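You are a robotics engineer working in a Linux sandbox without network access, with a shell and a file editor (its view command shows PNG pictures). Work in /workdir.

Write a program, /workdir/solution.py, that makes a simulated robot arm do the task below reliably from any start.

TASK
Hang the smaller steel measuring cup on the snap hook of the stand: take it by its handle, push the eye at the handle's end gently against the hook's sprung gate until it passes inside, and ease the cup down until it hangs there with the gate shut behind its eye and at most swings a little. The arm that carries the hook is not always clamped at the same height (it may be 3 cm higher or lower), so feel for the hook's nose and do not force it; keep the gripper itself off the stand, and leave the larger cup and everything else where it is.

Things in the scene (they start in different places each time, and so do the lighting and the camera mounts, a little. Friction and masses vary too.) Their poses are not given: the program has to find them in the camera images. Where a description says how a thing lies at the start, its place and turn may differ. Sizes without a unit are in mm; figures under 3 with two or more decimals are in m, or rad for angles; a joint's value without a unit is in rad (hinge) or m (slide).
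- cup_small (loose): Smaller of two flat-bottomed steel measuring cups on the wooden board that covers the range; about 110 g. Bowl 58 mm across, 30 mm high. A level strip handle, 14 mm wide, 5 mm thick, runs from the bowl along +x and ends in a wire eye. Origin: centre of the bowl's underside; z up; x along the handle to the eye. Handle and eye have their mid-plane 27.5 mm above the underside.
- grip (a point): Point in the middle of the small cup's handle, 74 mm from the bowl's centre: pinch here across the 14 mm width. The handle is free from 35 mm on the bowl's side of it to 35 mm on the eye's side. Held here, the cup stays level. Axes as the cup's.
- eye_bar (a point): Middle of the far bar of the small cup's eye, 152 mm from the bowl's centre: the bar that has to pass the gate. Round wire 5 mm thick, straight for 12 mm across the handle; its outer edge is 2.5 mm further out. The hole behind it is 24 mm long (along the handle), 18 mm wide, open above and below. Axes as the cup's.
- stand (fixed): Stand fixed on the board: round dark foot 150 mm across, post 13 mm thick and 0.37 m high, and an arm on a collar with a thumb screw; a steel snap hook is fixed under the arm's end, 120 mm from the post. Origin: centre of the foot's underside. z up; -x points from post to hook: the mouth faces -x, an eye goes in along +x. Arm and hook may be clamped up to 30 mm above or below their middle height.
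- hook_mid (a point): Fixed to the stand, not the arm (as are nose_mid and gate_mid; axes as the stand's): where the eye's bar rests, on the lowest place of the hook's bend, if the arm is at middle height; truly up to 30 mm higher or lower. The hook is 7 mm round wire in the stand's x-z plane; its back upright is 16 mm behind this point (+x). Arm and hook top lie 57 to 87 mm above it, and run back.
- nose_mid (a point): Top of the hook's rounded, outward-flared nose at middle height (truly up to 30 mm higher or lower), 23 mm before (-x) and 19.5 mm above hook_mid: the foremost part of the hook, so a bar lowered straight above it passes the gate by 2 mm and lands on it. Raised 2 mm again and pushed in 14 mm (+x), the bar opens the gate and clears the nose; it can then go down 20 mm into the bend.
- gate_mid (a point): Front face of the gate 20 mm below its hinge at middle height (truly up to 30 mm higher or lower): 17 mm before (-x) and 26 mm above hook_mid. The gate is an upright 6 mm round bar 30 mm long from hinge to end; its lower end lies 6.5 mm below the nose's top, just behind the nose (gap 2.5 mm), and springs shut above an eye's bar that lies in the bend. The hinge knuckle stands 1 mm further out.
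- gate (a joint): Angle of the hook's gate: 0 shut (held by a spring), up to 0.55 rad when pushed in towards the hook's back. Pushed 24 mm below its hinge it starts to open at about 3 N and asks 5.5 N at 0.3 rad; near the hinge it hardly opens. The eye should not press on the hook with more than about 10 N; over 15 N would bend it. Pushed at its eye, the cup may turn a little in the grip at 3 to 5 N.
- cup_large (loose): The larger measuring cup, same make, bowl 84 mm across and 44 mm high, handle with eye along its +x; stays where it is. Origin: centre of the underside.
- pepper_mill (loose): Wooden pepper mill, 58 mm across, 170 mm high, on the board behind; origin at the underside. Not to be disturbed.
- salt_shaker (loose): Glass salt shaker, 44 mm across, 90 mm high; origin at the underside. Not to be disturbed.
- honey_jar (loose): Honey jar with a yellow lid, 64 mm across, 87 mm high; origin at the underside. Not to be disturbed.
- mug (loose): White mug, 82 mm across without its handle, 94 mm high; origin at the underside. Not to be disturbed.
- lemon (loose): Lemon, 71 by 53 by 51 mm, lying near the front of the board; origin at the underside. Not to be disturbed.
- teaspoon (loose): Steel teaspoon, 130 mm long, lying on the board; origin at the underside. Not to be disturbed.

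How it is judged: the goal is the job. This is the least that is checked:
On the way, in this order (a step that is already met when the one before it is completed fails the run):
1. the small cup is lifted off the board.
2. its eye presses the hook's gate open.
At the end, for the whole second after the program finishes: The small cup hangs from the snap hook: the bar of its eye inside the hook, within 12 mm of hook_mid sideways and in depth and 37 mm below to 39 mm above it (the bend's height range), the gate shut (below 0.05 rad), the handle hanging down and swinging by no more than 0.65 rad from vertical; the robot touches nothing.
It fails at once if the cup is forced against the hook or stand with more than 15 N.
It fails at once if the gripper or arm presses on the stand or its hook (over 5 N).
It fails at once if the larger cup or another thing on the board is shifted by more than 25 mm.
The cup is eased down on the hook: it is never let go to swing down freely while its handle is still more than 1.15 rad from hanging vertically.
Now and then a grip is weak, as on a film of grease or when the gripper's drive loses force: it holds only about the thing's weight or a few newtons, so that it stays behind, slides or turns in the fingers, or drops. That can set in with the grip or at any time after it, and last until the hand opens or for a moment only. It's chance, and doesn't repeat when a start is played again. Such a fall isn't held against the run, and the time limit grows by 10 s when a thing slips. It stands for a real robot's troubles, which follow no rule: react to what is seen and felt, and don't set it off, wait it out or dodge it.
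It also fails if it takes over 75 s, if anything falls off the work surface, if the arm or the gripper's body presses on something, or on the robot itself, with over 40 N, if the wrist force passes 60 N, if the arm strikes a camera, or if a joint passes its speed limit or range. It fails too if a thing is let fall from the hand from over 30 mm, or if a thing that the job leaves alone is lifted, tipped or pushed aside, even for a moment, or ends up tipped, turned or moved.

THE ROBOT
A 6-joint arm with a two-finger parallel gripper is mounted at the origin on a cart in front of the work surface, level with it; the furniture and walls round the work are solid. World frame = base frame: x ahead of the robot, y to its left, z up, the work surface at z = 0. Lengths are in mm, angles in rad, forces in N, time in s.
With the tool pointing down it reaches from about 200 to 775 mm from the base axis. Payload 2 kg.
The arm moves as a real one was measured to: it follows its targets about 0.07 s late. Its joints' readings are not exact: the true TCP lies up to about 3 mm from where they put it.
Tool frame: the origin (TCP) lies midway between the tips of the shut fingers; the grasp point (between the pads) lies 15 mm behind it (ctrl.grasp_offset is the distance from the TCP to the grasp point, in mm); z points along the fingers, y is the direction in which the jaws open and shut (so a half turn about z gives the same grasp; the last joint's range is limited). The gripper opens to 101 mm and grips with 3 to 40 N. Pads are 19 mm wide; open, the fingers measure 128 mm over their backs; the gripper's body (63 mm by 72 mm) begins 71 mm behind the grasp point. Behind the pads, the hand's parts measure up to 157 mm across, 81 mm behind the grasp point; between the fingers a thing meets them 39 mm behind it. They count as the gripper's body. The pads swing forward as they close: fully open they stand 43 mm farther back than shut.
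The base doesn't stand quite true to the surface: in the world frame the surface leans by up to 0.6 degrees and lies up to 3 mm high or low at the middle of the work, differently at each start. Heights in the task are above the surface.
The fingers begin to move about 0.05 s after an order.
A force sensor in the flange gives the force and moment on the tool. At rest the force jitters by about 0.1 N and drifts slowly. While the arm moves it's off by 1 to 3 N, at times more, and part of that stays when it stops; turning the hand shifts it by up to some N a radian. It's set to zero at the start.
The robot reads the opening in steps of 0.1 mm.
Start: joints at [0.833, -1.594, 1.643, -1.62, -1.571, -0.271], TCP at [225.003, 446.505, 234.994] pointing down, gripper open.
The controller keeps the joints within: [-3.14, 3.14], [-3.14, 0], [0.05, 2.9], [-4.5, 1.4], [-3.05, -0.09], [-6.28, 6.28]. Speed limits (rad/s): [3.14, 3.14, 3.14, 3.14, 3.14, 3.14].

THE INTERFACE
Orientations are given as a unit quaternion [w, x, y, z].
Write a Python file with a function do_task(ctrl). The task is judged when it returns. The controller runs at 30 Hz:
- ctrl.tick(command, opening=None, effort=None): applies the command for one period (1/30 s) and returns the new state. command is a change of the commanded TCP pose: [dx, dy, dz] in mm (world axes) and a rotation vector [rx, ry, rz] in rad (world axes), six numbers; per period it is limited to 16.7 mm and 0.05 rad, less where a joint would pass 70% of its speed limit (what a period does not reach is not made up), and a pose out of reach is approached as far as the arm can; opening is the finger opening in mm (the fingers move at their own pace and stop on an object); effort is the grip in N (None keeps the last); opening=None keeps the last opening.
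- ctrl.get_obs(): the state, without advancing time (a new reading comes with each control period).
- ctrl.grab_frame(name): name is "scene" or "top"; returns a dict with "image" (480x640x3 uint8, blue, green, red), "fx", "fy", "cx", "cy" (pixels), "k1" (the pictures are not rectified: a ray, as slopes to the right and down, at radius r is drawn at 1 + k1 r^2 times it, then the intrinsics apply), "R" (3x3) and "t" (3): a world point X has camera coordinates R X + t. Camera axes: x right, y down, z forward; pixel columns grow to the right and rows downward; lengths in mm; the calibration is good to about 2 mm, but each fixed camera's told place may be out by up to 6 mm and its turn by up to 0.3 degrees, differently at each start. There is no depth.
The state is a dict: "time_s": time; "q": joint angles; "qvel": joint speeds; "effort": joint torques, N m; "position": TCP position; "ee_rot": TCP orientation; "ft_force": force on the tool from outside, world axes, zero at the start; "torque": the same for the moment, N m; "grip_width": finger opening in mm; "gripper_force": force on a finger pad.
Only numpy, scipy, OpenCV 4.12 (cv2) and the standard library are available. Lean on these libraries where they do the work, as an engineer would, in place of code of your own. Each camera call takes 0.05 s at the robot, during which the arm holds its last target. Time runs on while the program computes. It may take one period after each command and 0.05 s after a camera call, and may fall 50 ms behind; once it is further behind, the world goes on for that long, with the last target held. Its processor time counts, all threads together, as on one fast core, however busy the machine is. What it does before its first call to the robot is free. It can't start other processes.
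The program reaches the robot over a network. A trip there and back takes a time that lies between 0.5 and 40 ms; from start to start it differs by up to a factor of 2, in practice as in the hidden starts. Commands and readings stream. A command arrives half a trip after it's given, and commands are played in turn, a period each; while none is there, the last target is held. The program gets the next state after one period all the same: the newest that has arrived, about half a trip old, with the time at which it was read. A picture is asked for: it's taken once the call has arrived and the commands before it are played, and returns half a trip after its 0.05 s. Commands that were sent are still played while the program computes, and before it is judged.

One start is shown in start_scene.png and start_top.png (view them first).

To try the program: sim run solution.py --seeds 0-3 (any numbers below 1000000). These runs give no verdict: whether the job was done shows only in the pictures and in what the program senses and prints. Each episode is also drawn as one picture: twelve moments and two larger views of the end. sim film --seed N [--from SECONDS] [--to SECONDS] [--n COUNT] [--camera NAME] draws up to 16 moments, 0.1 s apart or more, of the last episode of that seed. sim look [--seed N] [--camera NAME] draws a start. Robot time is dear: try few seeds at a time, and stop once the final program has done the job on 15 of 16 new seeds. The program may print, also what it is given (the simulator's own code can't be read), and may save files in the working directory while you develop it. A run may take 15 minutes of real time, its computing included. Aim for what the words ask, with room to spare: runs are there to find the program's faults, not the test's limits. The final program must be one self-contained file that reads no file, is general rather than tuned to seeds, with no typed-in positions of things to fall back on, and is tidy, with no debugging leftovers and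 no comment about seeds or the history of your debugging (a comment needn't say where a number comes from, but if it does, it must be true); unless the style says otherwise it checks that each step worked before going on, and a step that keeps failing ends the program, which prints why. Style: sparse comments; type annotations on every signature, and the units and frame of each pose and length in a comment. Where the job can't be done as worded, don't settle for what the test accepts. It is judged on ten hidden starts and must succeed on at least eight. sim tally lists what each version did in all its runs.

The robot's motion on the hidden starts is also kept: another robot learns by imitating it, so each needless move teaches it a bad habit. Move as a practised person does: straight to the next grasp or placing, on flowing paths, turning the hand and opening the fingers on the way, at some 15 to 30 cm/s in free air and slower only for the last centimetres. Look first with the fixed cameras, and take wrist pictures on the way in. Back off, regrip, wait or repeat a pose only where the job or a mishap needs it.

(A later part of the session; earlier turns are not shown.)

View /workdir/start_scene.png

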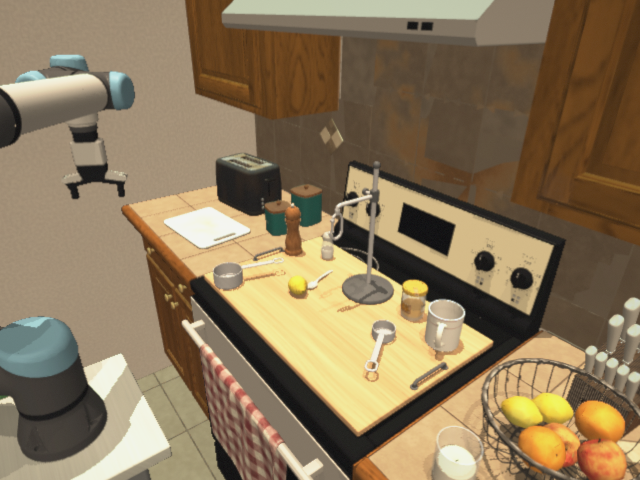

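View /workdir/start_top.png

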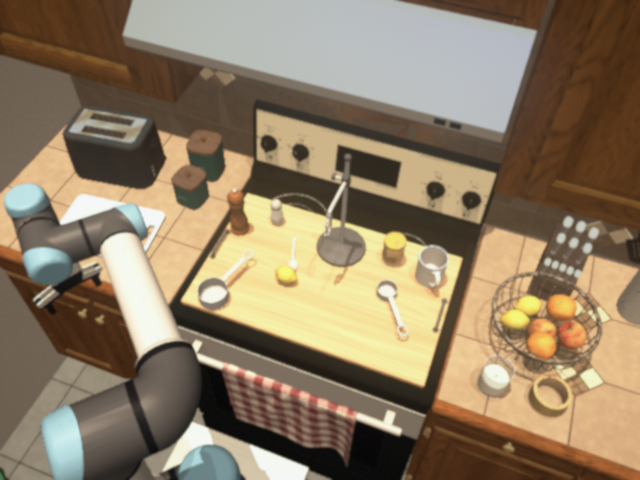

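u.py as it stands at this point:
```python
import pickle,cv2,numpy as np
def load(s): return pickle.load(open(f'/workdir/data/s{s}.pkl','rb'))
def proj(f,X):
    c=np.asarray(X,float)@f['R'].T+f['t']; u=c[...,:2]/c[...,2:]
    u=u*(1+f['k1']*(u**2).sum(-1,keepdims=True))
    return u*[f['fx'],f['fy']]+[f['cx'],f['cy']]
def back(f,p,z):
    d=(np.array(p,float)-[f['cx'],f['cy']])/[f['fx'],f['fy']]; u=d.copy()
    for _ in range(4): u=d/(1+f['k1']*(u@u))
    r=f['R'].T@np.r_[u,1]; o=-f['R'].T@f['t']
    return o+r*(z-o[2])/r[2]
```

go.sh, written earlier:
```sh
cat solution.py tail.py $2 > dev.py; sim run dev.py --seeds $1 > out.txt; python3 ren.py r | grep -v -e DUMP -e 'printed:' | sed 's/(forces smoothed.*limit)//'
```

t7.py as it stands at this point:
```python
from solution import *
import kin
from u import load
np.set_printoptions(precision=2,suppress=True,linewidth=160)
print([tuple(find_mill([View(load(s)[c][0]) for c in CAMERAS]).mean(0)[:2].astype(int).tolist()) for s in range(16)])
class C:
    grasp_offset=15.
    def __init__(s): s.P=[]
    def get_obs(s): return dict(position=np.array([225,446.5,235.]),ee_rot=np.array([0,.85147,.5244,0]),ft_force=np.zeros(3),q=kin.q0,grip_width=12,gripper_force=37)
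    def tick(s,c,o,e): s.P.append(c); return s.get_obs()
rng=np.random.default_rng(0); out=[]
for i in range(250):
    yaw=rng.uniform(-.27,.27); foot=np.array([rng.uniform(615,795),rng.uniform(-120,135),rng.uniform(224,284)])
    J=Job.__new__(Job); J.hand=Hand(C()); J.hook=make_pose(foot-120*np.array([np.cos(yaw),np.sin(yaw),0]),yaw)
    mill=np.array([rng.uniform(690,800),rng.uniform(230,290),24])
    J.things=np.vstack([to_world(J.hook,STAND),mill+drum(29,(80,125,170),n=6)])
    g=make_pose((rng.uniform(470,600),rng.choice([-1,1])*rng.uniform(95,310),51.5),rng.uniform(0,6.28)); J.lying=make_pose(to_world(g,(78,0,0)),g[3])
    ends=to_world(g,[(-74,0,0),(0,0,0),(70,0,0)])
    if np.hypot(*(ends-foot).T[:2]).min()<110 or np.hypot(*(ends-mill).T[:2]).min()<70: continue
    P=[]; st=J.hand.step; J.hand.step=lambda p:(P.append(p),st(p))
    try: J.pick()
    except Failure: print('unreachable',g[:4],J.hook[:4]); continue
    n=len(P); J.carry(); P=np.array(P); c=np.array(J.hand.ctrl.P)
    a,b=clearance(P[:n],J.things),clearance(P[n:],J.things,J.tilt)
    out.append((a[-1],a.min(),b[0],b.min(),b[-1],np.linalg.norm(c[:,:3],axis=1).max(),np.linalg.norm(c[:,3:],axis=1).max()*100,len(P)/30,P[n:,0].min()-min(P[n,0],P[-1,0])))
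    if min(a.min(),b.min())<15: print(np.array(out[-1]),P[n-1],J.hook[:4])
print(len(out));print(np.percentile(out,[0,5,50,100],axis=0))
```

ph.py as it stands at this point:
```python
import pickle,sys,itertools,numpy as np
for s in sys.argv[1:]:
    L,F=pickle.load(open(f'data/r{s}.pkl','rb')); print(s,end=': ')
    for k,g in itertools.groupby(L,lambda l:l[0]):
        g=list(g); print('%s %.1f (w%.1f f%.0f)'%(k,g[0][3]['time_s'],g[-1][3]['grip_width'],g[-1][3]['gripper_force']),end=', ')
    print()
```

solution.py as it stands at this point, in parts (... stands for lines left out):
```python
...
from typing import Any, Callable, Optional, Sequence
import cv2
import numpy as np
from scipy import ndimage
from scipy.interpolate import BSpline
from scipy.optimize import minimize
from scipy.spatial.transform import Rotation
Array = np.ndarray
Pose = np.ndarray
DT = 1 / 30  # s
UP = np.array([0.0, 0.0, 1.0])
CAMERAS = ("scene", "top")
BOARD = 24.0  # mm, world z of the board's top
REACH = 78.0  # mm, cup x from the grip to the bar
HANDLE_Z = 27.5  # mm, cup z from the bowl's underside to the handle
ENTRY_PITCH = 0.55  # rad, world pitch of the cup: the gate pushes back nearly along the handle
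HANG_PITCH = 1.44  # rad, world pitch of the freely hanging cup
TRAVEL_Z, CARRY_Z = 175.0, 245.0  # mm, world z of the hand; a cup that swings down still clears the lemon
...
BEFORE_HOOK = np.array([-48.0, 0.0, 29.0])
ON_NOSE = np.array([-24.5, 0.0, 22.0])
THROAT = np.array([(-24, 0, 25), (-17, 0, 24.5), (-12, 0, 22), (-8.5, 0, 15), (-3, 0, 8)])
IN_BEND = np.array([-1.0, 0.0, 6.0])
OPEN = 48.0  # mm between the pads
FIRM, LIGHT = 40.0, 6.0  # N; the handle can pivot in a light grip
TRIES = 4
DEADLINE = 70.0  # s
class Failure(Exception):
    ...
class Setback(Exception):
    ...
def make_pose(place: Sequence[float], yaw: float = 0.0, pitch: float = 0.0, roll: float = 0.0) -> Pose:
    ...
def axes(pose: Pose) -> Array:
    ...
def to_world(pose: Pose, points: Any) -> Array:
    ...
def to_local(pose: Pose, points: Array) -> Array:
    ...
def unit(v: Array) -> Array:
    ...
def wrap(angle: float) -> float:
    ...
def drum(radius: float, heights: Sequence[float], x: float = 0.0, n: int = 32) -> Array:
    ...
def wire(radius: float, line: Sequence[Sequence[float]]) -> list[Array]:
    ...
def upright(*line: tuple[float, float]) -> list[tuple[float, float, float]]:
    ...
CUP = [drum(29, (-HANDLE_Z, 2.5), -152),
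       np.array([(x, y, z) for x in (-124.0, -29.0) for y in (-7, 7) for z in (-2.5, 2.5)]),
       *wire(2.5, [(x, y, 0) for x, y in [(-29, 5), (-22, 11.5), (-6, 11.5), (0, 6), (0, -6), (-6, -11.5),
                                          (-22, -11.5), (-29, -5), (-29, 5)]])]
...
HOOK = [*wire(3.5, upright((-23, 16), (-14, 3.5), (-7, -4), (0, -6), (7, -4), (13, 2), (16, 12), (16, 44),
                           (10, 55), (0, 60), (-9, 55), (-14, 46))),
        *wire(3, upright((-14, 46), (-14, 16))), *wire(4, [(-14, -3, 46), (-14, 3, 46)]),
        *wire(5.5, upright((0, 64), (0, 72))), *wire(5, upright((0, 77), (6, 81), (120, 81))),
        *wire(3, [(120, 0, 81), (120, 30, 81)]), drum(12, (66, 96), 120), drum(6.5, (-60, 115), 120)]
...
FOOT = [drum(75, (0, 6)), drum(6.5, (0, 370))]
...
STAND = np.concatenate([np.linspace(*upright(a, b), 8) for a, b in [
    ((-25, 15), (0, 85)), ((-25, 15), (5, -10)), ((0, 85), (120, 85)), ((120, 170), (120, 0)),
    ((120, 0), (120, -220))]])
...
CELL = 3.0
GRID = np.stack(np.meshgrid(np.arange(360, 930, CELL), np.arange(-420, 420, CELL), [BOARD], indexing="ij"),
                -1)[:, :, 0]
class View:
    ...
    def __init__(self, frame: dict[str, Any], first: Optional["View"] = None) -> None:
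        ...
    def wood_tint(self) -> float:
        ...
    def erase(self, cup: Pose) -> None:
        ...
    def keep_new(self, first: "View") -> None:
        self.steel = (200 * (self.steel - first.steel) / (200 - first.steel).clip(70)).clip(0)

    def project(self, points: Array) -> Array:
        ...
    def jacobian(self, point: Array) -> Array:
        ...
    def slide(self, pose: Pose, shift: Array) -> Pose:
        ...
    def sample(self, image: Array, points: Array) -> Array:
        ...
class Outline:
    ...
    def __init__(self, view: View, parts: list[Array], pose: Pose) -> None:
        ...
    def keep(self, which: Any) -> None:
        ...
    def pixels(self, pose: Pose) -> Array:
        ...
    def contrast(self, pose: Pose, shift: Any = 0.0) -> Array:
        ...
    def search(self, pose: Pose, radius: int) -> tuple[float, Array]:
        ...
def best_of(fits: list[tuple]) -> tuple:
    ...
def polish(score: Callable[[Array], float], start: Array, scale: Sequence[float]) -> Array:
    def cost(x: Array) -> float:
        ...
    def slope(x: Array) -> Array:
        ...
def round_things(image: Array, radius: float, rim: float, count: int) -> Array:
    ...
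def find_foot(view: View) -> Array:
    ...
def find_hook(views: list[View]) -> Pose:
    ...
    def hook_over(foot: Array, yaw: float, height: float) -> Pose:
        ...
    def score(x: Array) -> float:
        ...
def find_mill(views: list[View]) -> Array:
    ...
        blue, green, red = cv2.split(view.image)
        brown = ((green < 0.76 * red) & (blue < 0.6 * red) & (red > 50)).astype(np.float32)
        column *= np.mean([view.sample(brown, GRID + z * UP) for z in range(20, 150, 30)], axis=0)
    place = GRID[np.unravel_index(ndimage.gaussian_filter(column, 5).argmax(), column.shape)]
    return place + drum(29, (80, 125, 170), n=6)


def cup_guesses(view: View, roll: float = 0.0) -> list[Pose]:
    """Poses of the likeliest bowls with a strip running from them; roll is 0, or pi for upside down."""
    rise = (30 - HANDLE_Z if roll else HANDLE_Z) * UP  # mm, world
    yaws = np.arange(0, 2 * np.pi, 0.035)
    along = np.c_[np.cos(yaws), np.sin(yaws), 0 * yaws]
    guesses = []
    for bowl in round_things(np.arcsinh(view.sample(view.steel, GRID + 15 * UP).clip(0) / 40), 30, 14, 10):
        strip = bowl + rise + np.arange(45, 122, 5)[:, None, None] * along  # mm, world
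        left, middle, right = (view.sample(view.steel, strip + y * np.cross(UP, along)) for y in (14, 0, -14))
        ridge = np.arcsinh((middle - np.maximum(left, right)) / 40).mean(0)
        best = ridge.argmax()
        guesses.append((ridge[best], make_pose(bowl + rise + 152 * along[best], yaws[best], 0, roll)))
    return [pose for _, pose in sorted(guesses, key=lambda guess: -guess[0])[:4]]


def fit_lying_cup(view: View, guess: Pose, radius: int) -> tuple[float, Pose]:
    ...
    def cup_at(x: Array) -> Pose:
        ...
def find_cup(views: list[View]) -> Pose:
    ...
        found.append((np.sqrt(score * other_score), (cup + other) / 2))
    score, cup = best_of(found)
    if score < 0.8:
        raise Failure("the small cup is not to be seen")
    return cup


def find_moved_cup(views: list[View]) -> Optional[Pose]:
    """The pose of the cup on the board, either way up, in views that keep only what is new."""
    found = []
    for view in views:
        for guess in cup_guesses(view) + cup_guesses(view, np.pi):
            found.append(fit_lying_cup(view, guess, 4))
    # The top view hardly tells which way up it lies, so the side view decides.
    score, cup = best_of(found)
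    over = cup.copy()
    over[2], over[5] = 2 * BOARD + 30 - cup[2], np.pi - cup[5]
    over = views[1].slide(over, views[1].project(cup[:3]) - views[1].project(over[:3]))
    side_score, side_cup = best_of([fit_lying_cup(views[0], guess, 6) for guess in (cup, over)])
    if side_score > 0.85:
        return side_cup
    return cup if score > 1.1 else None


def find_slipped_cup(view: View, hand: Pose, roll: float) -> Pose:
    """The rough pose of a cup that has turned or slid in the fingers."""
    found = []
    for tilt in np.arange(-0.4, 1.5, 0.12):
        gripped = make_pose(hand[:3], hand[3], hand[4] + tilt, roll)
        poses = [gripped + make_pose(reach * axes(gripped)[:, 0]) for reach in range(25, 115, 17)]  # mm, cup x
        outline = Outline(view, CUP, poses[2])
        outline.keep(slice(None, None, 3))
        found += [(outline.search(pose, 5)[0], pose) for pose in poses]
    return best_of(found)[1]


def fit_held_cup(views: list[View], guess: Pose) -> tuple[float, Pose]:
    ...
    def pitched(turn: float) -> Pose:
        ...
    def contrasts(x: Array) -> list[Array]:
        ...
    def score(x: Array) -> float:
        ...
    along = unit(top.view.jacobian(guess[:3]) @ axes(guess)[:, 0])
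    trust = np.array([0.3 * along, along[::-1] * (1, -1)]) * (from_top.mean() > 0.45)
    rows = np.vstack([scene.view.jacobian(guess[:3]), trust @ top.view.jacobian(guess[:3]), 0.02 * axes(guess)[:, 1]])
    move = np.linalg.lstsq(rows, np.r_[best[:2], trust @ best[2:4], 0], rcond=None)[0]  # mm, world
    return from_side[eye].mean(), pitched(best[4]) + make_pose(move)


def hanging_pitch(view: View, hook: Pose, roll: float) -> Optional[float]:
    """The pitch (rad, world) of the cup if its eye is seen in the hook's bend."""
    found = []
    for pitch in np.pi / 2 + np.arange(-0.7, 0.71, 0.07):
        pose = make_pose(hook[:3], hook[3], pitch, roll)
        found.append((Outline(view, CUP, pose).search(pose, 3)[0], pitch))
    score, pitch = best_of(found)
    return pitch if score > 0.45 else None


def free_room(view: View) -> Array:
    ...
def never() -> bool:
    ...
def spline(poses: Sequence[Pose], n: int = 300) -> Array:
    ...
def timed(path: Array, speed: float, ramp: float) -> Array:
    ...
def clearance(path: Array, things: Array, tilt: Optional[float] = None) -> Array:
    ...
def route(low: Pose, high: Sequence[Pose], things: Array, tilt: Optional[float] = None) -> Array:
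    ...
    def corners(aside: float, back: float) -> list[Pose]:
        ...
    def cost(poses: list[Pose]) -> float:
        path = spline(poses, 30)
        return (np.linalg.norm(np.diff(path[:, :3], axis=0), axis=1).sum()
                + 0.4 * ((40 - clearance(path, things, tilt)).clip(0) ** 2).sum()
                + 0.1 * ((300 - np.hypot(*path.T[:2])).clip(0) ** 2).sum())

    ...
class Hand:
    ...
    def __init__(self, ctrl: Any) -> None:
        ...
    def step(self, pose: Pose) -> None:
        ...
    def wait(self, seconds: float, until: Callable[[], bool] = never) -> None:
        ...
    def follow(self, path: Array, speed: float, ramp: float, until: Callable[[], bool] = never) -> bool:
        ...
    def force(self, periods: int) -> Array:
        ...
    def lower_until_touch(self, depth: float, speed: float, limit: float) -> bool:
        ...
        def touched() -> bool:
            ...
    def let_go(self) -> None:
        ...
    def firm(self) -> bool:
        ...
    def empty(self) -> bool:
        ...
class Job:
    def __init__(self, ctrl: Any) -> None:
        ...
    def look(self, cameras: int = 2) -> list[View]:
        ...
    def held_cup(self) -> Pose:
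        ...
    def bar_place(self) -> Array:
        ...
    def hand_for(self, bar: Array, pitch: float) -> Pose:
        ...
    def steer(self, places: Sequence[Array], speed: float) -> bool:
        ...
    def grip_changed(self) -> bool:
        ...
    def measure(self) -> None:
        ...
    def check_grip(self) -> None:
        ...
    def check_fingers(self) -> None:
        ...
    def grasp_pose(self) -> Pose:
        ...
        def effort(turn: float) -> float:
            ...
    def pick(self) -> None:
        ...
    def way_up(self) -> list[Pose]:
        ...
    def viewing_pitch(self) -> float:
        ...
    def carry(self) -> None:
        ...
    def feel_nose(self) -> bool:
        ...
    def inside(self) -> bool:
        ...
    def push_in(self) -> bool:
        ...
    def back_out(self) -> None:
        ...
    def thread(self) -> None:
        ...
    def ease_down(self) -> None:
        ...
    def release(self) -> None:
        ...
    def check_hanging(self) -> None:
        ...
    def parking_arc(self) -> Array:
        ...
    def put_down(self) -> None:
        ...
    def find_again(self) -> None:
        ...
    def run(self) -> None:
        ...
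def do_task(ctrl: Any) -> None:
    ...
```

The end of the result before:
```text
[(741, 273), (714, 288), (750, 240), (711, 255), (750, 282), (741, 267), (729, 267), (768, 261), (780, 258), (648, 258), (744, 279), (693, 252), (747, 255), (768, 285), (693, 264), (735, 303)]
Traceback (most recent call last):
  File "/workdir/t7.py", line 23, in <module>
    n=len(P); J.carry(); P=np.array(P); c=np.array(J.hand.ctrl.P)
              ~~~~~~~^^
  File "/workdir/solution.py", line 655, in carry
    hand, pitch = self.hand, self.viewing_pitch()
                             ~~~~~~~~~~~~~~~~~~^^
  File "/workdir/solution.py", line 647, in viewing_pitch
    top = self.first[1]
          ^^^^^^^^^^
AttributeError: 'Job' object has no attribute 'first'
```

```bash
cd /workdir; sed -i "s/^rng=/VV=[View(load(0)[c][0]) for c in CAMERAS]\nrng=/; s/J.hand=Hand(C());/J.hand=Hand(C()); J.first=VV;/; s/uniform(690,800)/uniform(645,800)/" t7.py; python3 t7.py
```

```text
[(741, 273), (714, 288), (750, 240), (711, 255), (750, 282), (741, 267), (729, 267), (768, 261), (780, 258), (648, 258), (744, 279), (693, 252), (747, 255), (768, 285), (693, 264), (735, 303)]
228
[[  27.58   19.96   27.58   16.86   16.86    8.74    1.55    4.5  -127.34]
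 [  35.26   34.03   35.26   18.91   18.91    8.89    2.03    4.84  -71.03]
 [ 111.14   81.65  109.67   19.84   19.84    9.13    3.7     6.17  -46.4 ]
 [ 330.89  242.93  330.89   20.7    20.7     9.33    4.48    8.17   -6.5 ]]
```

```bash
cd /workdir; python3 - <<'E'
s=open('solution.py').read()
a='''        return (np.linalg.norm(np.diff(path[:, :3], axis=0), axis=1).sum()
                + 0.4 * ((40 - clearance(path, things, tilt)).clip(0) ** 2).sum()
                + 0.1 * ((300 - np.hypot(*path.T[:2])).clip(0) ** 2).sum())'''
assert a in s
s=s.replace(a,'''        gaps = clearance(path, things, tilt)
        wanted = (gaps[-1] + 0.12 * np.linalg.norm(path[:, :3] - path[-1, :3], axis=1)).clip(max=40)  # mm
        near_base = (300 - np.hypot(*path.T[:2])).clip(0)  # mm, world
        length = np.linalg.norm(np.diff(path[:, :3], axis=0), axis=1).sum()
        return length + 0.4 * ((wanted - gaps).clip(0) ** 2).sum() + 0.1 * (near_base**2).sum()''')
open('solution.py','w').write(s)
E
python3 t7.py | tail -6; awk 'length>120' solution.py; python3 -m pyflakes solution.py; sed -n '1,50p;465,900p' solution.py
```

```text
[(741, 273), (714, 288), (750, 240), (711, 255), (750, 282), (741, 267), (729, 267), (768, 261), (780, 258), (648, 258), (744, 279), (693, 252), (747, 255), (768, 285), (693, 264), (735, 303)]
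228
[[  27.58   19.96   27.58   16.86   16.86    8.74    1.52    4.4  -103.99]
 [  35.26   34.03   35.26   18.91   18.91    8.89    1.91    4.77  -18.58]
 [ 111.14   81.65  109.67   19.84   19.84    9.13    3.67    6.07   -8.54]
 [ 330.89  242.93  330.89   20.7    20.7     9.33    4.46    8.03    0.  ]]
"""Hang the small measuring cup on the stand's snap hook.

Units: mm, rad, N, s; picture places in px. Frames:
  world  the robot's base frame.
  hook   origin where the eye's bar rests in the bend, x towards the post, z up.
  cup    origin in the middle of the eye's far bar, x from bowl to eye, z out of the bowl.
  hand   origin at the grasp point, y along the jaws' travel, z back towards the wrist.
A Pose is [x, y, z (mm), yaw, pitch, roll (rad)] of such a frame in the world frame;
positive pitch raises its x axis.
"""
from typing import Any, Callable, Optional, Sequence

import cv2
import numpy as np
from scipy import ndimage
from scipy.interpolate import BSpline
from scipy.optimize import minimize
from scipy.spatial.transform import Rotation

Array = np.ndarray
Pose = np.ndarray

DT = 1 / 30  # s
UP = np.array([0.0, 0.0, 1.0])
CAMERAS = ("scene", "top")
BOARD = 24.0  # mm, world z of the board's top
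REACH = 78.0  # mm, cup x from the grip to the bar
HANDLE_Z = 27.5  # mm, cup z from the bowl's underside to the handle
ENTRY_PITCH = 0.55  # rad, world pitch of the cup: the gate pushes back nearly along the handle
HANG_PITCH = 1.44  # rad, world pitch of the freely hanging cup
TRAVEL_Z, CARRY_Z = 175.0, 245.0  # mm, world z of the hand; a cup that swings down still clears the lemon
# Places of the eye's bar in mm, hook frame.
BEFORE_HOOK = np.array([-48.0, 0.0, 29.0])
ON_NOSE = np.array([-24.5, 0.0, 22.0])
THROAT = np.array([(-24, 0, 25), (-17, 0, 24.5), (-12, 0, 22), (-8.5, 0, 15), (-3, 0, 8)])
IN_BEND = np.array([-1.0, 0.0, 6.0])
OPEN = 48.0  # mm between the pads
FIRM, LIGHT = 40.0, 6.0  # N; the handle can pivot in a light grip
TRIES = 4
DEADLINE = 70.0  # s


class Failure(Exception):
    """The job cannot go on."""


class Setback(Exception):
    """A step failed and may be tried again."""


    away = unit(offsets[np.linalg.norm(offsets, axis=1).argmin()])
    return spline(min((corners(aside, back) for aside in (0, 30, 60) for back in range(0, 241, 30)), key=cost))


class Hand:
    """Commands the hand frame's pose and keeps the newest readings."""

    def __init__(self, ctrl: Any) -> None:
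        self.ctrl, self.obs = ctrl, ctrl.get_obs()
        turn = Rotation.from_quat(np.roll(self.obs["ee_rot"], -1)) * Rotation.from_euler("x", np.pi)
        self.pose = make_pose(self.obs["position"] + turn.apply(ctrl.grasp_offset * UP),
                              *turn.as_euler("ZYX") * (1, -1, 1))
        self.opening, self.effort = OPEN, FIRM
        self.forces = [self.obs["ft_force"]]  # N, world axes

    def step(self, pose: Pose) -> None:
        old, new = axes(self.pose), axes(pose)
        move = pose[:3] - self.pose[:3] - self.ctrl.grasp_offset * (new - old)[:, 2]  # mm, world
        turn = Rotation.from_matrix(new @ old.T).as_rotvec()
        self.obs = self.ctrl.tick(np.r_[move, turn], self.opening, self.effort)
        self.pose = pose.copy()
        self.forces.append(self.obs["ft_force"])

    def wait(self, seconds: float, until: Callable[[], bool] = never) -> None:
        for _ in range(round(seconds / DT)):
            self.step(self.pose)
            if until():
                return

    def follow(self, path: Array, speed: float, ramp: float, until: Callable[[], bool] = never) -> bool:
        """Move along the path at speed (mm/s); True if the condition cut it short."""
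        for pose in timed(path, speed, ramp):
            stride = pose - self.pose
            self.step(pose)
            if until():
                for share in np.linspace(1, 0, int(np.linalg.norm(stride[:3]) / 2.5) + 2)[1:-1]:
                    self.step(self.pose + share * stride)
                return True
        return False

    def force(self, periods: int) -> Array:
        return np.median(self.forces[-periods:], axis=0)  # N, world axes

    def lower_until_touch(self, depth: float, speed: float, limit: float) -> bool:
        """Go down by at most depth (mm, world) at speed (mm/s) until the upward force grows by limit (N)."""
        def touched() -> bool:
            return self.force(2)[2] - np.median(self.forces[since:], axis=0)[2] > limit

        since = len(self.forces) - 8
        return self.follow(spline([self.pose, self.pose - make_pose(depth * UP)]), speed, 0.1, touched)

    def let_go(self) -> None:
        self.opening = OPEN
        self.wait(0.8, lambda: self.obs["grip_width"] > 30)

    def firm(self) -> bool:
        return 8 < self.obs["grip_width"] < 17 and self.obs["gripper_force"] > 0.5 * FIRM  # mm; N

    def empty(self) -> bool:
        return self.obs["grip_width"] < 3.0  # mm


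# ---------------------------------------------------------------- the job

class Job:
    def __init__(self, ctrl: Any) -> None:
        self.ctrl, self.hand = ctrl, Hand(ctrl)
        self.home = self.hand.pose[:3]  # mm, world
        self.first = [View(ctrl.grab_frame(name)) for name in CAMERAS]
        self.hook = find_hook(self.first)
        self.things = np.vstack([to_world(self.hook, STAND), find_mill(self.first)])  # mm, world
        self.lying = find_cup(self.first)  # the cup's pose on the board
        for view in self.first:
            view.erase(self.lying)
        self.grasp = self.hand.pose  # the hand's pose where it last took the cup
        self.bar = np.array([REACH, 0.0, 0.0])  # mm, hand frame
        self.tilt = 0.0  # rad, the cup's pitch less the hand's
        self.gripped = self.hand.obs  # the readings when the grip was last known to be good
        self.rest = np.zeros(3)  # N, world axes: the force reading before the hook, touching nothing

    def look(self, cameras: int = 2) -> list[View]:
        views = [View(self.ctrl.grab_frame(name), first) for name, first in zip(CAMERAS[:cameras], self.first)]
        for view, first in zip(views, self.first):
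            view.keep_new(first)
        return views

    def held_cup(self) -> Pose:
        pose = self.hand.pose
        return make_pose(to_world(pose, self.bar), pose[3], pose[4] + self.tilt, self.lying[5])

    def bar_place(self) -> Array:
        return to_local(self.hook, self.held_cup()[:3])  # mm, hook frame

    def hand_for(self, bar: Array, pitch: float) -> Pose:
        """The hand's pose that puts the eye's bar at a place (mm, hook frame)."""
        yaw = self.hand.pose[3]
        pose = make_pose(to_world(self.hook, bar), yaw + wrap(self.hook[3] - yaw), pitch)
        return pose - make_pose(axes(pose) @ self.bar)

    def steer(self, places: Sequence[Array], speed: float) -> bool:
        """Lead the bar past places (mm, hook frame) at speed (mm/s); False if something is in its way."""
        hand, rest = self.hand, self.rest
        poses = [self.hand_for(place, np.clip(ENTRY_PITCH - self.tilt, 0.45, 0.65)) for place in places]
        limit = max(7.5, np.linalg.norm(hand.force(2) - rest) + 2)  # N
        return not hand.follow(spline([hand.pose, *poses]), speed, 0.15,
                               lambda: np.linalg.norm(hand.force(2) - rest) > limit)

    def grip_changed(self) -> bool:
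        obs = self.hand.obs
        return (abs(obs["grip_width"] - self.gripped["grip_width"]) > 0.8
                or abs(obs["gripper_force"] - self.gripped["gripper_force"]) > 2.5)

    def measure(self) -> None:
        """See how the cup sits in the hand."""
        if self.hand.empty():
            raise Setback("the cup has left the fingers")
        views = self.look()
        score, cup = fit_held_cup(views, self.held_cup())
        if score < 1.2:
            guess = find_slipped_cup(views[0], self.hand.pose, self.lying[5])
            score, cup = best_of([(score, cup), fit_held_cup(views, guess), (0.6, guess)])
        self.bar, self.tilt = to_local(self.hand.pose, cup[:3]), cup[4] - self.hand.pose[4]
        if score <= 0.6:
            raise Setback("the cup's eye is not to be seen beyond the fingers")

    def check_grip(self) -> None:
        self.measure()
        if abs(self.tilt) > 0.35 or abs(np.linalg.norm(self.bar) - REACH) > 18:
            raise Setback("the cup has slipped in the fingers")
        self.check_fingers()

    def check_fingers(self) -> None:
        self.gripped = self.hand.obs
        if not self.hand.firm():
            raise Setback("the fingers have no firm hold of the handle")

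    def grasp_pose(self) -> Pose:
        """The hand's pose on the handle, leaning only as far as the stand demands."""
        hand, yaw = self.hand, self.lying[3]

        def effort(turn: float) -> float:
            last_joint = hand.obs["q"][5] - turn - np.array([0, wrap(self.hook[3] - yaw)])
            return abs(turn) + 10 * (abs(last_joint) - 4.3).clip(0).sum()

        halves = min((-1, 0, 1), key=lambda n: effort(wrap(yaw - hand.pose[3]) - n * np.pi))
        yaw = hand.pose[3] + wrap(yaw - hand.pose[3])
        if halves:  # the jaws are symmetric, so the hand frame may be taken half a turn round
            hand.pose = make_pose(hand.pose[:3], hand.pose[3] + halves * np.pi, *-hand.pose[4:])
        poses = np.array([make_pose(to_world(self.lying, (-REACH, 0, 0)), yaw, pitch, roll)
                          for pitch in np.linspace(-0.3, 0.3, 13) for roll in np.linspace(-0.15, 0.15, 7)])
        gaps = clearance(poses, self.things)
        best = np.argmax(gaps.clip(max=28) - 20 * np.hypot(poses[:, 4], 2 * poses[:, 5]))
        if gaps[best] < 6 or np.hypot(*poses[best, :2]) > 770:
            raise Failure("the hand cannot get at the cup's handle")
        return poses[best]

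    def pick(self) -> None:
        hand, grasp = self.hand, self.grasp_pose()
        upside_down = self.lying[5] > 0
        hand.opening, hand.effort = 36.0 if upside_down else OPEN, FIRM
        if upside_down:
            grasp[2] += 20  # mm: the handle lies flat, so the fingertips feel for the board from here
        offset = to_local(grasp, hand.pose[:3])  # mm, hand frame at the grasp
        if (abs(offset) < (60, 20, 25)).all() and abs(grasp[3] - hand.pose[3]) < 0.5:
            hand.follow(spline([hand.pose, grasp]), 120, 0.2)
        else:
            hand.follow(route(grasp, self.way_up(), self.things)[::-1], 280, 0.6)
        if upside_down:
            hand.lower_until_touch(22, 10, 2.5)
            hand.follow(spline([hand.pose, hand.pose + make_pose(5.5 * UP)]), 60, 0.1)
        hand.opening = 0.0
        hand.wait(0.8, lambda: hand.obs["gripper_force"] > 0.7 * FIRM)
        hand.wait(0.07)
        self.grasp, self.bar, self.tilt = hand.pose, to_local(hand.pose, self.lying[:3]), -grasp[4]
        self.check_fingers()

    def way_up(self) -> list[Pose]:
        """The last corners of a route that ends at the hand's present pose."""
        pose = self.hand.pose
        rise = make_pose((TRAVEL_Z - pose[2]) * UP)
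        return [pose + rise, pose + rise / 2, pose] if rise[2] > 20 else [pose]

    def viewing_pitch(self) -> float:
        """The hand's least pitch (rad, world) before the hook at which the wrist does not hide the eye."""
        top = self.first[1]
        eye = to_world(self.hook, BEFORE_HOOK - (13, 0, 8))  # mm, world
        sight = np.linspace(eye, (eye - top.R.T @ top.t) / 2, 80)
        pitches = ENTRY_PITCH + np.linspace(0, 0.2, 5)
        gaps = clearance(np.array([self.hand_for(BEFORE_HOOK, pitch) for pitch in pitches]), sight)
        return pitches[gaps.clip(max=10).argmax()]

    def carry(self) -> None:
        hand, pitch = self.hand, self.viewing_pitch()
        end = [self.hand_for(BEFORE_HOOK - (back, 0, 0), pitch) for back in (20, 0)]
        path = route(hand.pose, end, self.things, self.tilt)
        while hand.follow(path, 250, 0.6, self.grip_changed):
            hand.wait(0.15)
            self.check_grip()
            path = np.vstack([hand.pose, path[np.linalg.norm(path - hand.pose, axis=1).argmin():]])
        hand.wait(0.07)

    def feel_nose(self) -> bool:
        self.rest = self.hand.force(3)
        if not (self.steer([ON_NOSE + 5 * UP], 60) and self.hand.lower_until_touch(14, 10, 1.6)):
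            return False
        # By the time the touch is felt, the target is some 3.5 mm past it: the grip gives and the arm lags.
        error = np.clip(ON_NOSE[2] - 3.5 - self.bar_place()[2], -4, 4)  # mm, hook frame
        self.bar = self.bar + error * UP @ axes(self.hand.pose)
        return True

    def inside(self) -> bool:
        x, y, z = self.bar_place()  # mm, hook frame
        return abs(x) < 11 and abs(y) < 9 and -5 < z < (30 if x > -4 else 11)

    def push_in(self) -> bool:
        """Press the gate open and pass under it; True once the eye is seen inside and the gate no longer felt."""
        ahead = THROAT
        for _ in range(2):
            free = self.steer([*ahead, IN_BEND], 22)
            self.hand.wait(0.07)
            self.measure()
            if self.inside() and np.linalg.norm(self.hand.force(2) - self.rest) < 2.8:
                return True
            x, y, z = self.bar_place()  # mm, hook frame
            if not (free and x > -22 and abs(y) < 6 and 0 < z < 26):
                break
            ahead = THROAT[THROAT[:, 2] < z]
        return self.inside()

    def back_out(self) -> None:
        x = self.bar_place()[0]  # mm, hook frame
        behind = THROAT[THROAT[:, 0] < x][::-1] + 2 * UP
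        if x > -40 and not self.steer([*behind, ON_NOSE + (-6, 0, 9), BEFORE_HOOK], 22):
            self.steer([IN_BEND], 22)

    def thread(self) -> None:
        """Bring the eye from before the hook into its bend."""
        for _ in range(2):
            self.check_grip()
            try:
                if self.feel_nose() and self.hand.firm() and self.push_in():
                    return
            except Setback as setback:
                if self.hand.empty():
                    return
                print(f"{setback}; backing out")
            self.back_out()
            if self.inside():  # the shut gate did not let the eye out again
                return
            self.hand.wait(0.07)
        raise Setback("the eye does not go into the hook")

    def ease_down(self) -> None:
        """Lead the handle down round the bar while it pivots in a light grip, then seat the bar."""
        hand = self.hand
        hand.effort = LIGHT
        start, rest = hand.pose, hand.force(3)
        share = np.linspace(0, 1, 100)[:, None]
        first, last = start[4] + self.tilt, np.pi - HANG_PITCH if self.lying[5] else HANG_PITCH
        pitch = first + share * (last - first)
        along = np.c_[np.cos(pitch), 0 * pitch, np.sin(pitch)]  # hook frame
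        moves = REACH * (along[0] - along) + (3 * share).clip(max=1) * (7 * UP - self.bar_place())  # mm, hook frame
        lean = np.interp(np.hypot(*self.hook[:2]), (490, 570), (0.88, 1.0))  # rad: clear of hook and shoulder
        path = start + np.c_[moves @ axes(self.hook).T, share * (0, lean - start[4], 0)]
        give = np.zeros(3)  # mm, world: how far the hand has yielded to the hook
        for pose in timed(path, 60, 0.3):
            if hand.empty():
                return
            push = hand.force(2) - rest
            give += 0.2 * push * (1 - 4 / max(np.linalg.norm(push), 4))
            hand.step(pose + make_pose(give.clip(-12, 12)))
        hand.lower_until_touch(14, 10, 1.5)

    def release(self) -> None:
        hand = self.hand
        hand.let_go()
        away = hand.pose + make_pose(axes(self.hook) @ (-80, 0, 50), 0, ENTRY_PITCH - hand.pose[4])
        hand.follow(spline([hand.pose, away]), 160, 0.4)

    def check_hanging(self) -> None:
        calm = unseen = 0
        while calm < 2:
            if calm or unseen:
                self.hand.wait(0.13)
            pitch = hanging_pitch(self.look(1)[0], self.hook, self.lying[5])
            unseen = unseen + 1 if pitch is None else 0
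            calm = calm + 1 if pitch is not None and abs(pitch - np.pi / 2) < 0.3 else 0
            if unseen > 8:
                raise Setback("the cup is not to be seen on the hook")
            if self.ctrl.get_obs()["time_s"] > DEADLINE:
                raise Failure("the cup has not come to rest in time")

    def parking_arc(self) -> Array:
        """Hand poses that lay a drooping cup on a free patch of the board, rolling it over its bowl's edge."""
        hand = self.hand
        edge = np.clip(181 - np.linalg.norm(self.bar), 85, 150)  # mm, cup x from the bowl's far edge to the grip
        droop = np.linspace(np.clip(self.tilt + hand.pose[4] + 0.2, 0.2, 1.3), 0, 60)
        arc = np.c_[edge * (np.cos(droop) - 1) - HANDLE_Z * np.sin(droop), 0 * droop,
                    edge * np.sin(droop) + HANDLE_Z * np.cos(droop)]  # mm, level axes of the laid cup
        turns = wrap(self.hook[3] - hand.pose[3]) * np.array([0, 0.5, 1])
        spots = np.array([make_pose(place, hand.pose[3] + turn) for place in GRID[35:85:4, ::5].reshape(-1, 3)
                          for turn in (*turns, -0.6, 0.6)])
        room = free_room(self.first[1])
        cost = np.linalg.norm(spots[:, :2] - hand.pose[:2], axis=1) + 100 * abs(spots[:, 3] - hand.pose[3])
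        for x, need in ((29 - edge, 55), (0, 45), (170 - edge, 30)):  # mm: bowl, fingers, eye
            cells = (spots[:, :3] + x * axes(spots)[..., 0] - GRID[0, 0]).T[:2] / CELL
            cost += 30 * (need - ndimage.map_coordinates(room, cells, order=0)).clip(0)
        for place in arc[[0, -1]]:
            poses = spots + np.pad(axes(spots) @ place, ((0, 0), (0, 3)))
            cost += 50 * (40 - clearance(poses, self.things)).clip(0)
        spot = spots[cost.argmin()]
        return np.array([make_pose(place, spot[3]) for place in to_world(spot, arc)])

    def put_down(self) -> None:
        hand = self.hand
        if hand.opening == 0 and not hand.empty():
            if np.linalg.norm(hand.pose[:3] - self.grasp[:3]) > 60:  # mm, world
                path = self.parking_arc()
                hand.follow(route(path[0], [hand.pose], self.things, self.tilt)[::-1], 220, 0.4, hand.empty)
            else:
                path = spline([hand.pose, self.grasp])
            hand.effort = LIGHT
            if not hand.empty():
                hand.follow(path, 110, 0.3, hand.empty)
        hand.let_go()

    def find_again(self) -> None:
        hand = self.hand
        hand.wait(0.4)
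        cup = find_moved_cup(self.look())
        for stretch in np.array_split(route(hand.pose, [make_pose(self.home, hand.pose[3])], self.things), 2):
            if cup is None:  # the arm may be hiding it
                hand.follow(stretch, 280, 0.4)
                cup = find_moved_cup(self.look())
        if cup is None:
            raise Failure("the cup is not lying flat anywhere in sight")
        self.lying = cup

    def run(self) -> None:
        for attempt in range(1, TRIES + 1):
            try:
                self.pick()
                self.carry()
                self.thread()
                self.ease_down()
                self.release()
                self.check_hanging()
                return
            except Setback as setback:
                print(f"Try {attempt}: {setback}")
                self.put_down()
                if attempt == TRIES or self.hand.obs["time_s"] > DEADLINE - 12:
                    raise Failure(str(setback)) from setback
                self.find_again()


def do_task(ctrl: Any) -> None:
    try:
        Job(ctrl).run()
        print("The cup hangs on the hook.")
    except Failure as failure:
        print(f"Giving up: {failure}")
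```

```bash
cd /workdir; python3 - <<'E'
s=open('solution.py').read()
def rep(a,b,n=1):
    global s
    assert s.count(a)==n,(a,s.count(a))
    s=s.replace(a,b)
rep('''        self.steel = (200 * (self.steel - first.steel) / (200 - first.steel).clip(70)).clip(0)''','''        gain = np.where(first.steel > 195, -1, 1) * (self.steel - first.steel)  # steel is darker than white things
        self.steel = (200 * gain / (200 - first.steel).clip(70)).clip(0).astype(np.float32)''')
rep("- REACH) > 18:","- REACH) > 24:  # rad; mm")
rep("True once the eye is seen inside and the gate no longer felt.","True if the eye is then seen inside.")
rep("; a cup that swings down still clears the lemon"," when empty and when carrying")
open('solution.py','w').write(s)
from solution import *
from u import load
T=[]
for k in (0,5):
    r=[]
    for c in CAMERAS:
        v=View(load(k)[c][0]); im=v.image.astype('u1'); im[v.steel>195]=(255,200,0)
        for x in (445,530,625):
            for y in (-140,0,165):
                for z in (253,313): cv2.circle(im,tuple(v.project(np.array([x,y,z])).astype(int)),2,(0,0,255),-1)
        r.append(im)
    T.append(np.hstack(r))
cv2.imwrite('a.png',np.vstack(T))
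E
cat > flip.py <<'E'

_run=Job.run
def run(self):
    h=self.hand; g=self.grasp_pose(); g[4]=-.65
    h.follow(route(g,[h.pose],self.things)[::-1],280,.6); h.opening=0; h.wait(.6)
    a=make_pose((g[0]+20,g[1]+30,190),g[3],.2); b=make_pose((575,-150,140),g[3],1.12)
    h.follow(spline([g,g+make_pose(90*UP),a,b+make_pose(40*UP),b]),200,.5); h.let_go(); h.wait(.3)
    h.follow(spline([b,b+make_pose((-40,0,0),0,-.2),b+make_pose((-110,0,20),0,-.7)]),70,.3); h.wait(.5)
    self.find_again(); _run(self)
Job.run=run
E
sh go.sh 1 flip.py; python3 ph.py 1
```

View /workdir/a.png

```text
seed 1: ran (24.27 s, 0.61 s of it while the program computed)
  peaks : {'wrist_N': 4.88, 'joint_speed': 0.7}
    find_moved_cup [793.18 -94.91  51.5    0.32   0.     0.  ]
    fit_held_cup 1.38 [ 6.5   3.47 -2.69 -0.02]
    nose True 1.4 hook [586.28  94.79 242.     0.22]
    fit_held_cup 1.03 [ 0.28  0.06 -1.42 -0.  ]
    fit_held_cup 1.02 [5.69 1.28 2.05 0.02]
    hanging_pitch 1.43
    hanging_pitch 1.43
    The cup hangs on the hook.
seed 1 drawn, picture: /workdir/pics/film_42_1.png
1 run

1: run 0.4 (w48.0 f0), find_again 10.1 (w48.0 f0), pick 10.8 (w11.6 f36), carry 13.1 (w11.6 f36), feel_nose 15.8 (w11.6 f36), push_in 17.3 (w11.6 f36), ease_down 19.4 (w13.6 f7), release 21.5 (w48.0 f0), check_hanging 22.8 (w48.0 f0),
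```

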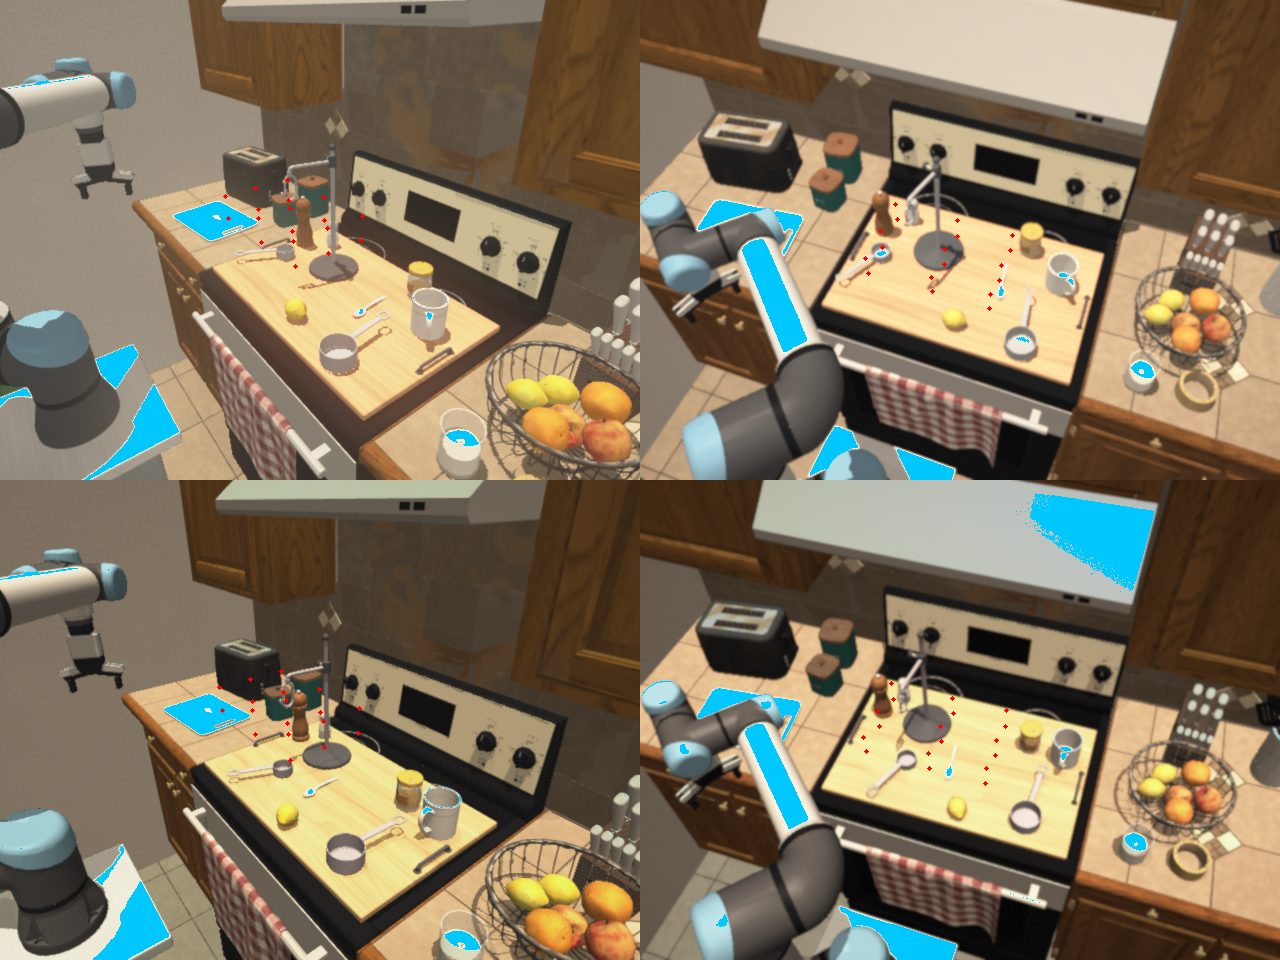

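```bash
cd /workdir; sed -i 's/-.65/-.86/; s/(575,-150,140),g\[3\],1.12/(620,-130,130),g[3],1.17/' flip.py; sh go.sh 1 flip.py; python3 ph.py 1; cp $(ls -t pics/film_* | head -1) a.png
```

View /workdir/a.png

```text
seed 1: ran (12.32 s, 0.51 s of it while the program computed)
  peaks : {'wrist_N': 2.29, 'joint_speed': 0.7}
    find_moved_cup [867.28 -51.05  51.5    0.55   0.     0.  ]
    Giving up: the hand cannot get at the cup's handle
seed 1 drawn, picture: /workdir/pics/film_43_1.png
1 run

1: run 0.4 (w48.0 f0), find_again 10.3 (w48.0 f0),
```

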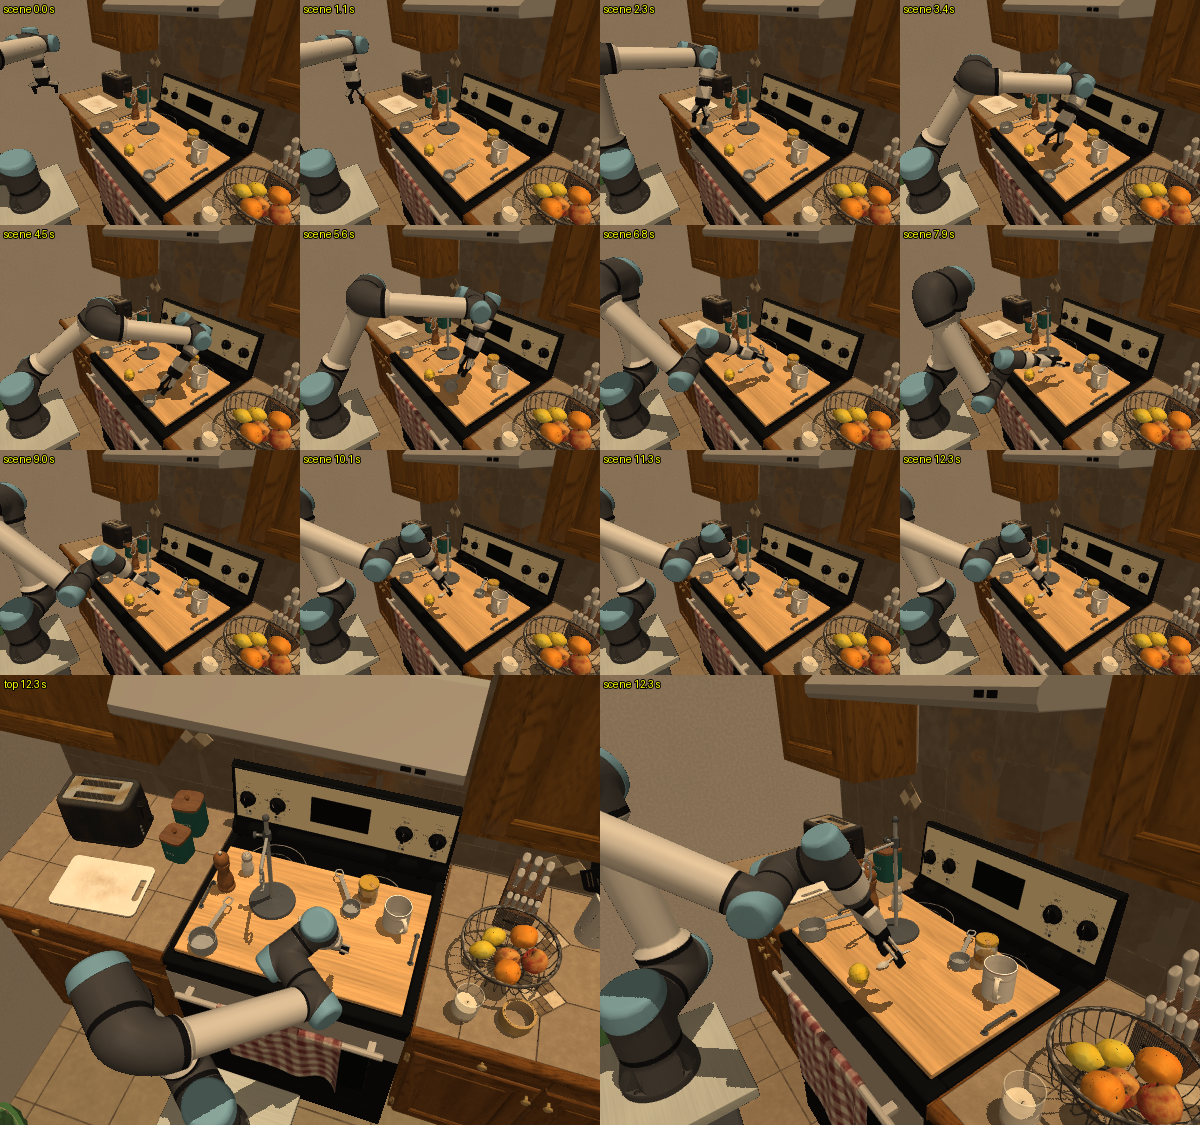

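```bash
cd /workdir; python3 - <<'E'
s=open('solution.py').read()
def rep(a,b,n=1):
    global s
    assert s.count(a)==n,(a,s.count(a))
    s=s.replace(a,b)
rep('''def cup_guesses(view: View, roll: float = 0.0) -> list[Pose]:
    """Poses of the likeliest bowls with a strip running from them; roll is 0, or pi for upside down."""
    rise = (30 - HANDLE_Z if roll else HANDLE_Z) * UP  # mm, world
''','''def cup_guesses(view: View) -> list[Pose]:
    """Poses of the likeliest bowls with a strip running from them."""
''')
rep('bowl + rise +','bowl + HANDLE_Z * UP +',2); rep('yaws[best], 0, roll)','yaws[best])')
a=s.index('def find_moved_cup');b=s.index('def find_slipped_cup')
s=s[:a]+'''def find_moved_cup(views: list[View]) -> Optional[Pose]:
    """The pose of the cup on the board in views that keep only what is new; the arm may hide it in one."""
    score, cup = best_of([fit_lying_cup(view, guess, 4) for view in views for guess in cup_guesses(view)])
    side_score, side_cup = fit_lying_cup(views[0], cup, 6)
    if side_score > 0.85:
        return side_cup
    return cup if score > 1.1 else None


'''+s[b:]
rep('hand: Pose, roll: float)','hand: Pose)'); rep('hand[4] + tilt, roll)','hand[4] + tilt)')
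rep('hook: Pose, roll: float)','hook: Pose)'); rep('hook[3], pitch, roll)','hook[3], pitch)')
rep(', self.lying[5])',')',3)
rep('''        upside_down = self.lying[5] > 0
        hand.opening, hand.effort = 36.0 if upside_down else OPEN, FIRM
        if upside_down:
            grasp[2] += 20  # mm: the handle lies flat, so the fingertips feel for the board from here
''','''        hand.opening, hand.effort = OPEN, FIRM
''')
rep('''        if upside_down:
            hand.lower_until_touch(22, 10, 2.5)
            hand.follow(spline([hand.pose, hand.pose + make_pose(5.5 * UP)]), 60, 0.1)
''','')
rep('''        first, last = start[4] + self.tilt, np.pi - HANG_PITCH if self.lying[5] else HANG_PITCH
        pitch = first + share * (last - first)
''','''        pitch = (1 - share) * (start[4] + self.tilt) + share * HANG_PITCH  # rad, world
''')
rep("not lying flat anywhere in sight","not standing upright anywhere in sight")
rep('''        def effort(turn''','''        def awkwardness(turn'''); rep("lambda n: effort(","lambda n: awkwardness(")
open('solution.py','w').write(s)
E
grep -n 'roll\|\[5\]' solution.py; python3 -m pyflakes solution.py; awk 'length>120' solution.py
python3 - <<'E'
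import pickle
from solution import *
np.set_printoptions(precision=2,suppress=True)
for s in range(4,12):
    L,F=pickle.load(open(f'data/r{s}.pkl','rb')); V=[View(f[2]) for f in F[:2]]; h=find_hook(V); c=find_cup(V); [v.erase(c) for v in V]
    for i,f in enumerate(F):
        if f[0]=='find_again' and f[1]=='scene':
            W=[View(F[i+k][2],V[k]) for k in (0,1)]; [w.keep_new(v) for w,v in zip(W,V)]; print(s,find_moved_cup(W))
E
sim run solution.py --seeds 100-107 | sed 's/(forces smoothed.*limit)//' | grep -v printed:
```

```text
8:A Pose is [x, y, z (mm), yaw, pitch, roll (rad)] of such a frame in the world frame;
53:def make_pose(place: Sequence[float], yaw: float = 0.0, pitch: float = 0.0, roll: float = 0.0) -> Pose:
54:    return np.array([*place, yaw, pitch, roll], float)  # place: mm, world
466:        turn = Rotation.from_quat(np.roll(self.obs["ee_rot"], -1)) * Rotation.from_euler("x", np.pi)
598:            last_joint = hand.obs["q"][5] - turn - np.array([0, wrap(self.hook[3] - yaw)])
605:        poses = np.array([make_pose(to_world(self.lying, (-REACH, 0, 0)), yaw, pitch, roll)
606:                          for pitch in np.linspace(-0.3, 0.3, 13) for roll in np.linspace(-0.15, 0.15, 7)])
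743:        """Hand poses that lay a drooping cup on a free patch of the board, rolling it over its bowl's edge."""
4 [ 646.36 -104.82   51.5     6.06    0.      0.  ]
5 [448.91 182.5   51.5    2.83   0.     0.  ]
5 None
5 [470.69 245.91  51.5    1.79   0.     0.  ]
6 [ 666.54 -181.65   51.5     6.22    0.      0.  ]
7 None
7 [ 649.58 -129.26   51.5     6.13    0.      0.  ]
8 [640.47 -46.82  51.5    0.45   0.     0.  ]
10 [604.83 130.34  51.5    5.74   0.     0.  ]
11 [556.29  70.7   51.5    5.22   0.     0.  ]
11 [544.85  65.82  51.5    5.23   0.     0.  ]
seed 100: ran (15.77 s, 0.4 s of it while the program computed)
  peaks : {'wrist_N': 4.93, 'joint_speed': 0.51}
    The cup hangs on the hook.
seed 101: ran (15.62 s, 0.29 s of it while the program computed)
  peaks : {'wrist_N': 5.34, 'joint_speed': 0.56}
    The cup hangs on the hook.
seed 102: ran (14.82 s, 0.3 s of it while the program computed)
  peaks : {'wrist_N': 5.62, 'joint_speed': 0.5}
    The cup hangs on the hook.
seed 103: ran (16.13 s, 0.3 s of it while the program computed)
  peaks : {'wrist_N': 4.94, 'joint_speed': 0.52}
    The cup hangs on the hook.
seed 104: ran (14.26 s, 0.3 s of it while the program computed)
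  peaks : {'wrist_N': 4.39, 'joint_speed': 0.51}
    The cup hangs on the hook.
seed 105: ran (13.98 s, 0.29 s of it while the program computed)
  peaks : {'wrist_N': 6.35, 'joint_speed': 0.56}
    The cup hangs on the hook.
seed 106: ran (16.62 s, 0.29 s of it while the program computed)
  peaks : {'wrist_N': 5.37, 'joint_speed': 0.51}
    The cup hangs on the hook.
seed 107: ran (16.29 s, 0.42 s of it while the program computed)
  peaks : {'wrist_N': 4.78, 'joint_speed': 0.51}
    Try 1: the fingers have no firm hold of the handle
    The cup hangs on the hook.
seed 100 drawn, picture: /workdir/pics/film_51_100.png
seed 101 drawn, picture: /workdir/pics/film_51_101.png
seed 102 drawn, picture: /workdir/pics/film_51_102.png
seed 103 drawn, picture: /workdir/pics/film_51_103.png
seed 104 drawn, picture: /workdir/pics/film_51_104.png
seed 105 drawn, picture: /workdir/pics/film_51_105.png
seed 106 drawn, picture: /workdir/pics/film_51_106.png
seed 107 drawn, picture: /workdir/pics/film_51_107.png
8 run
```

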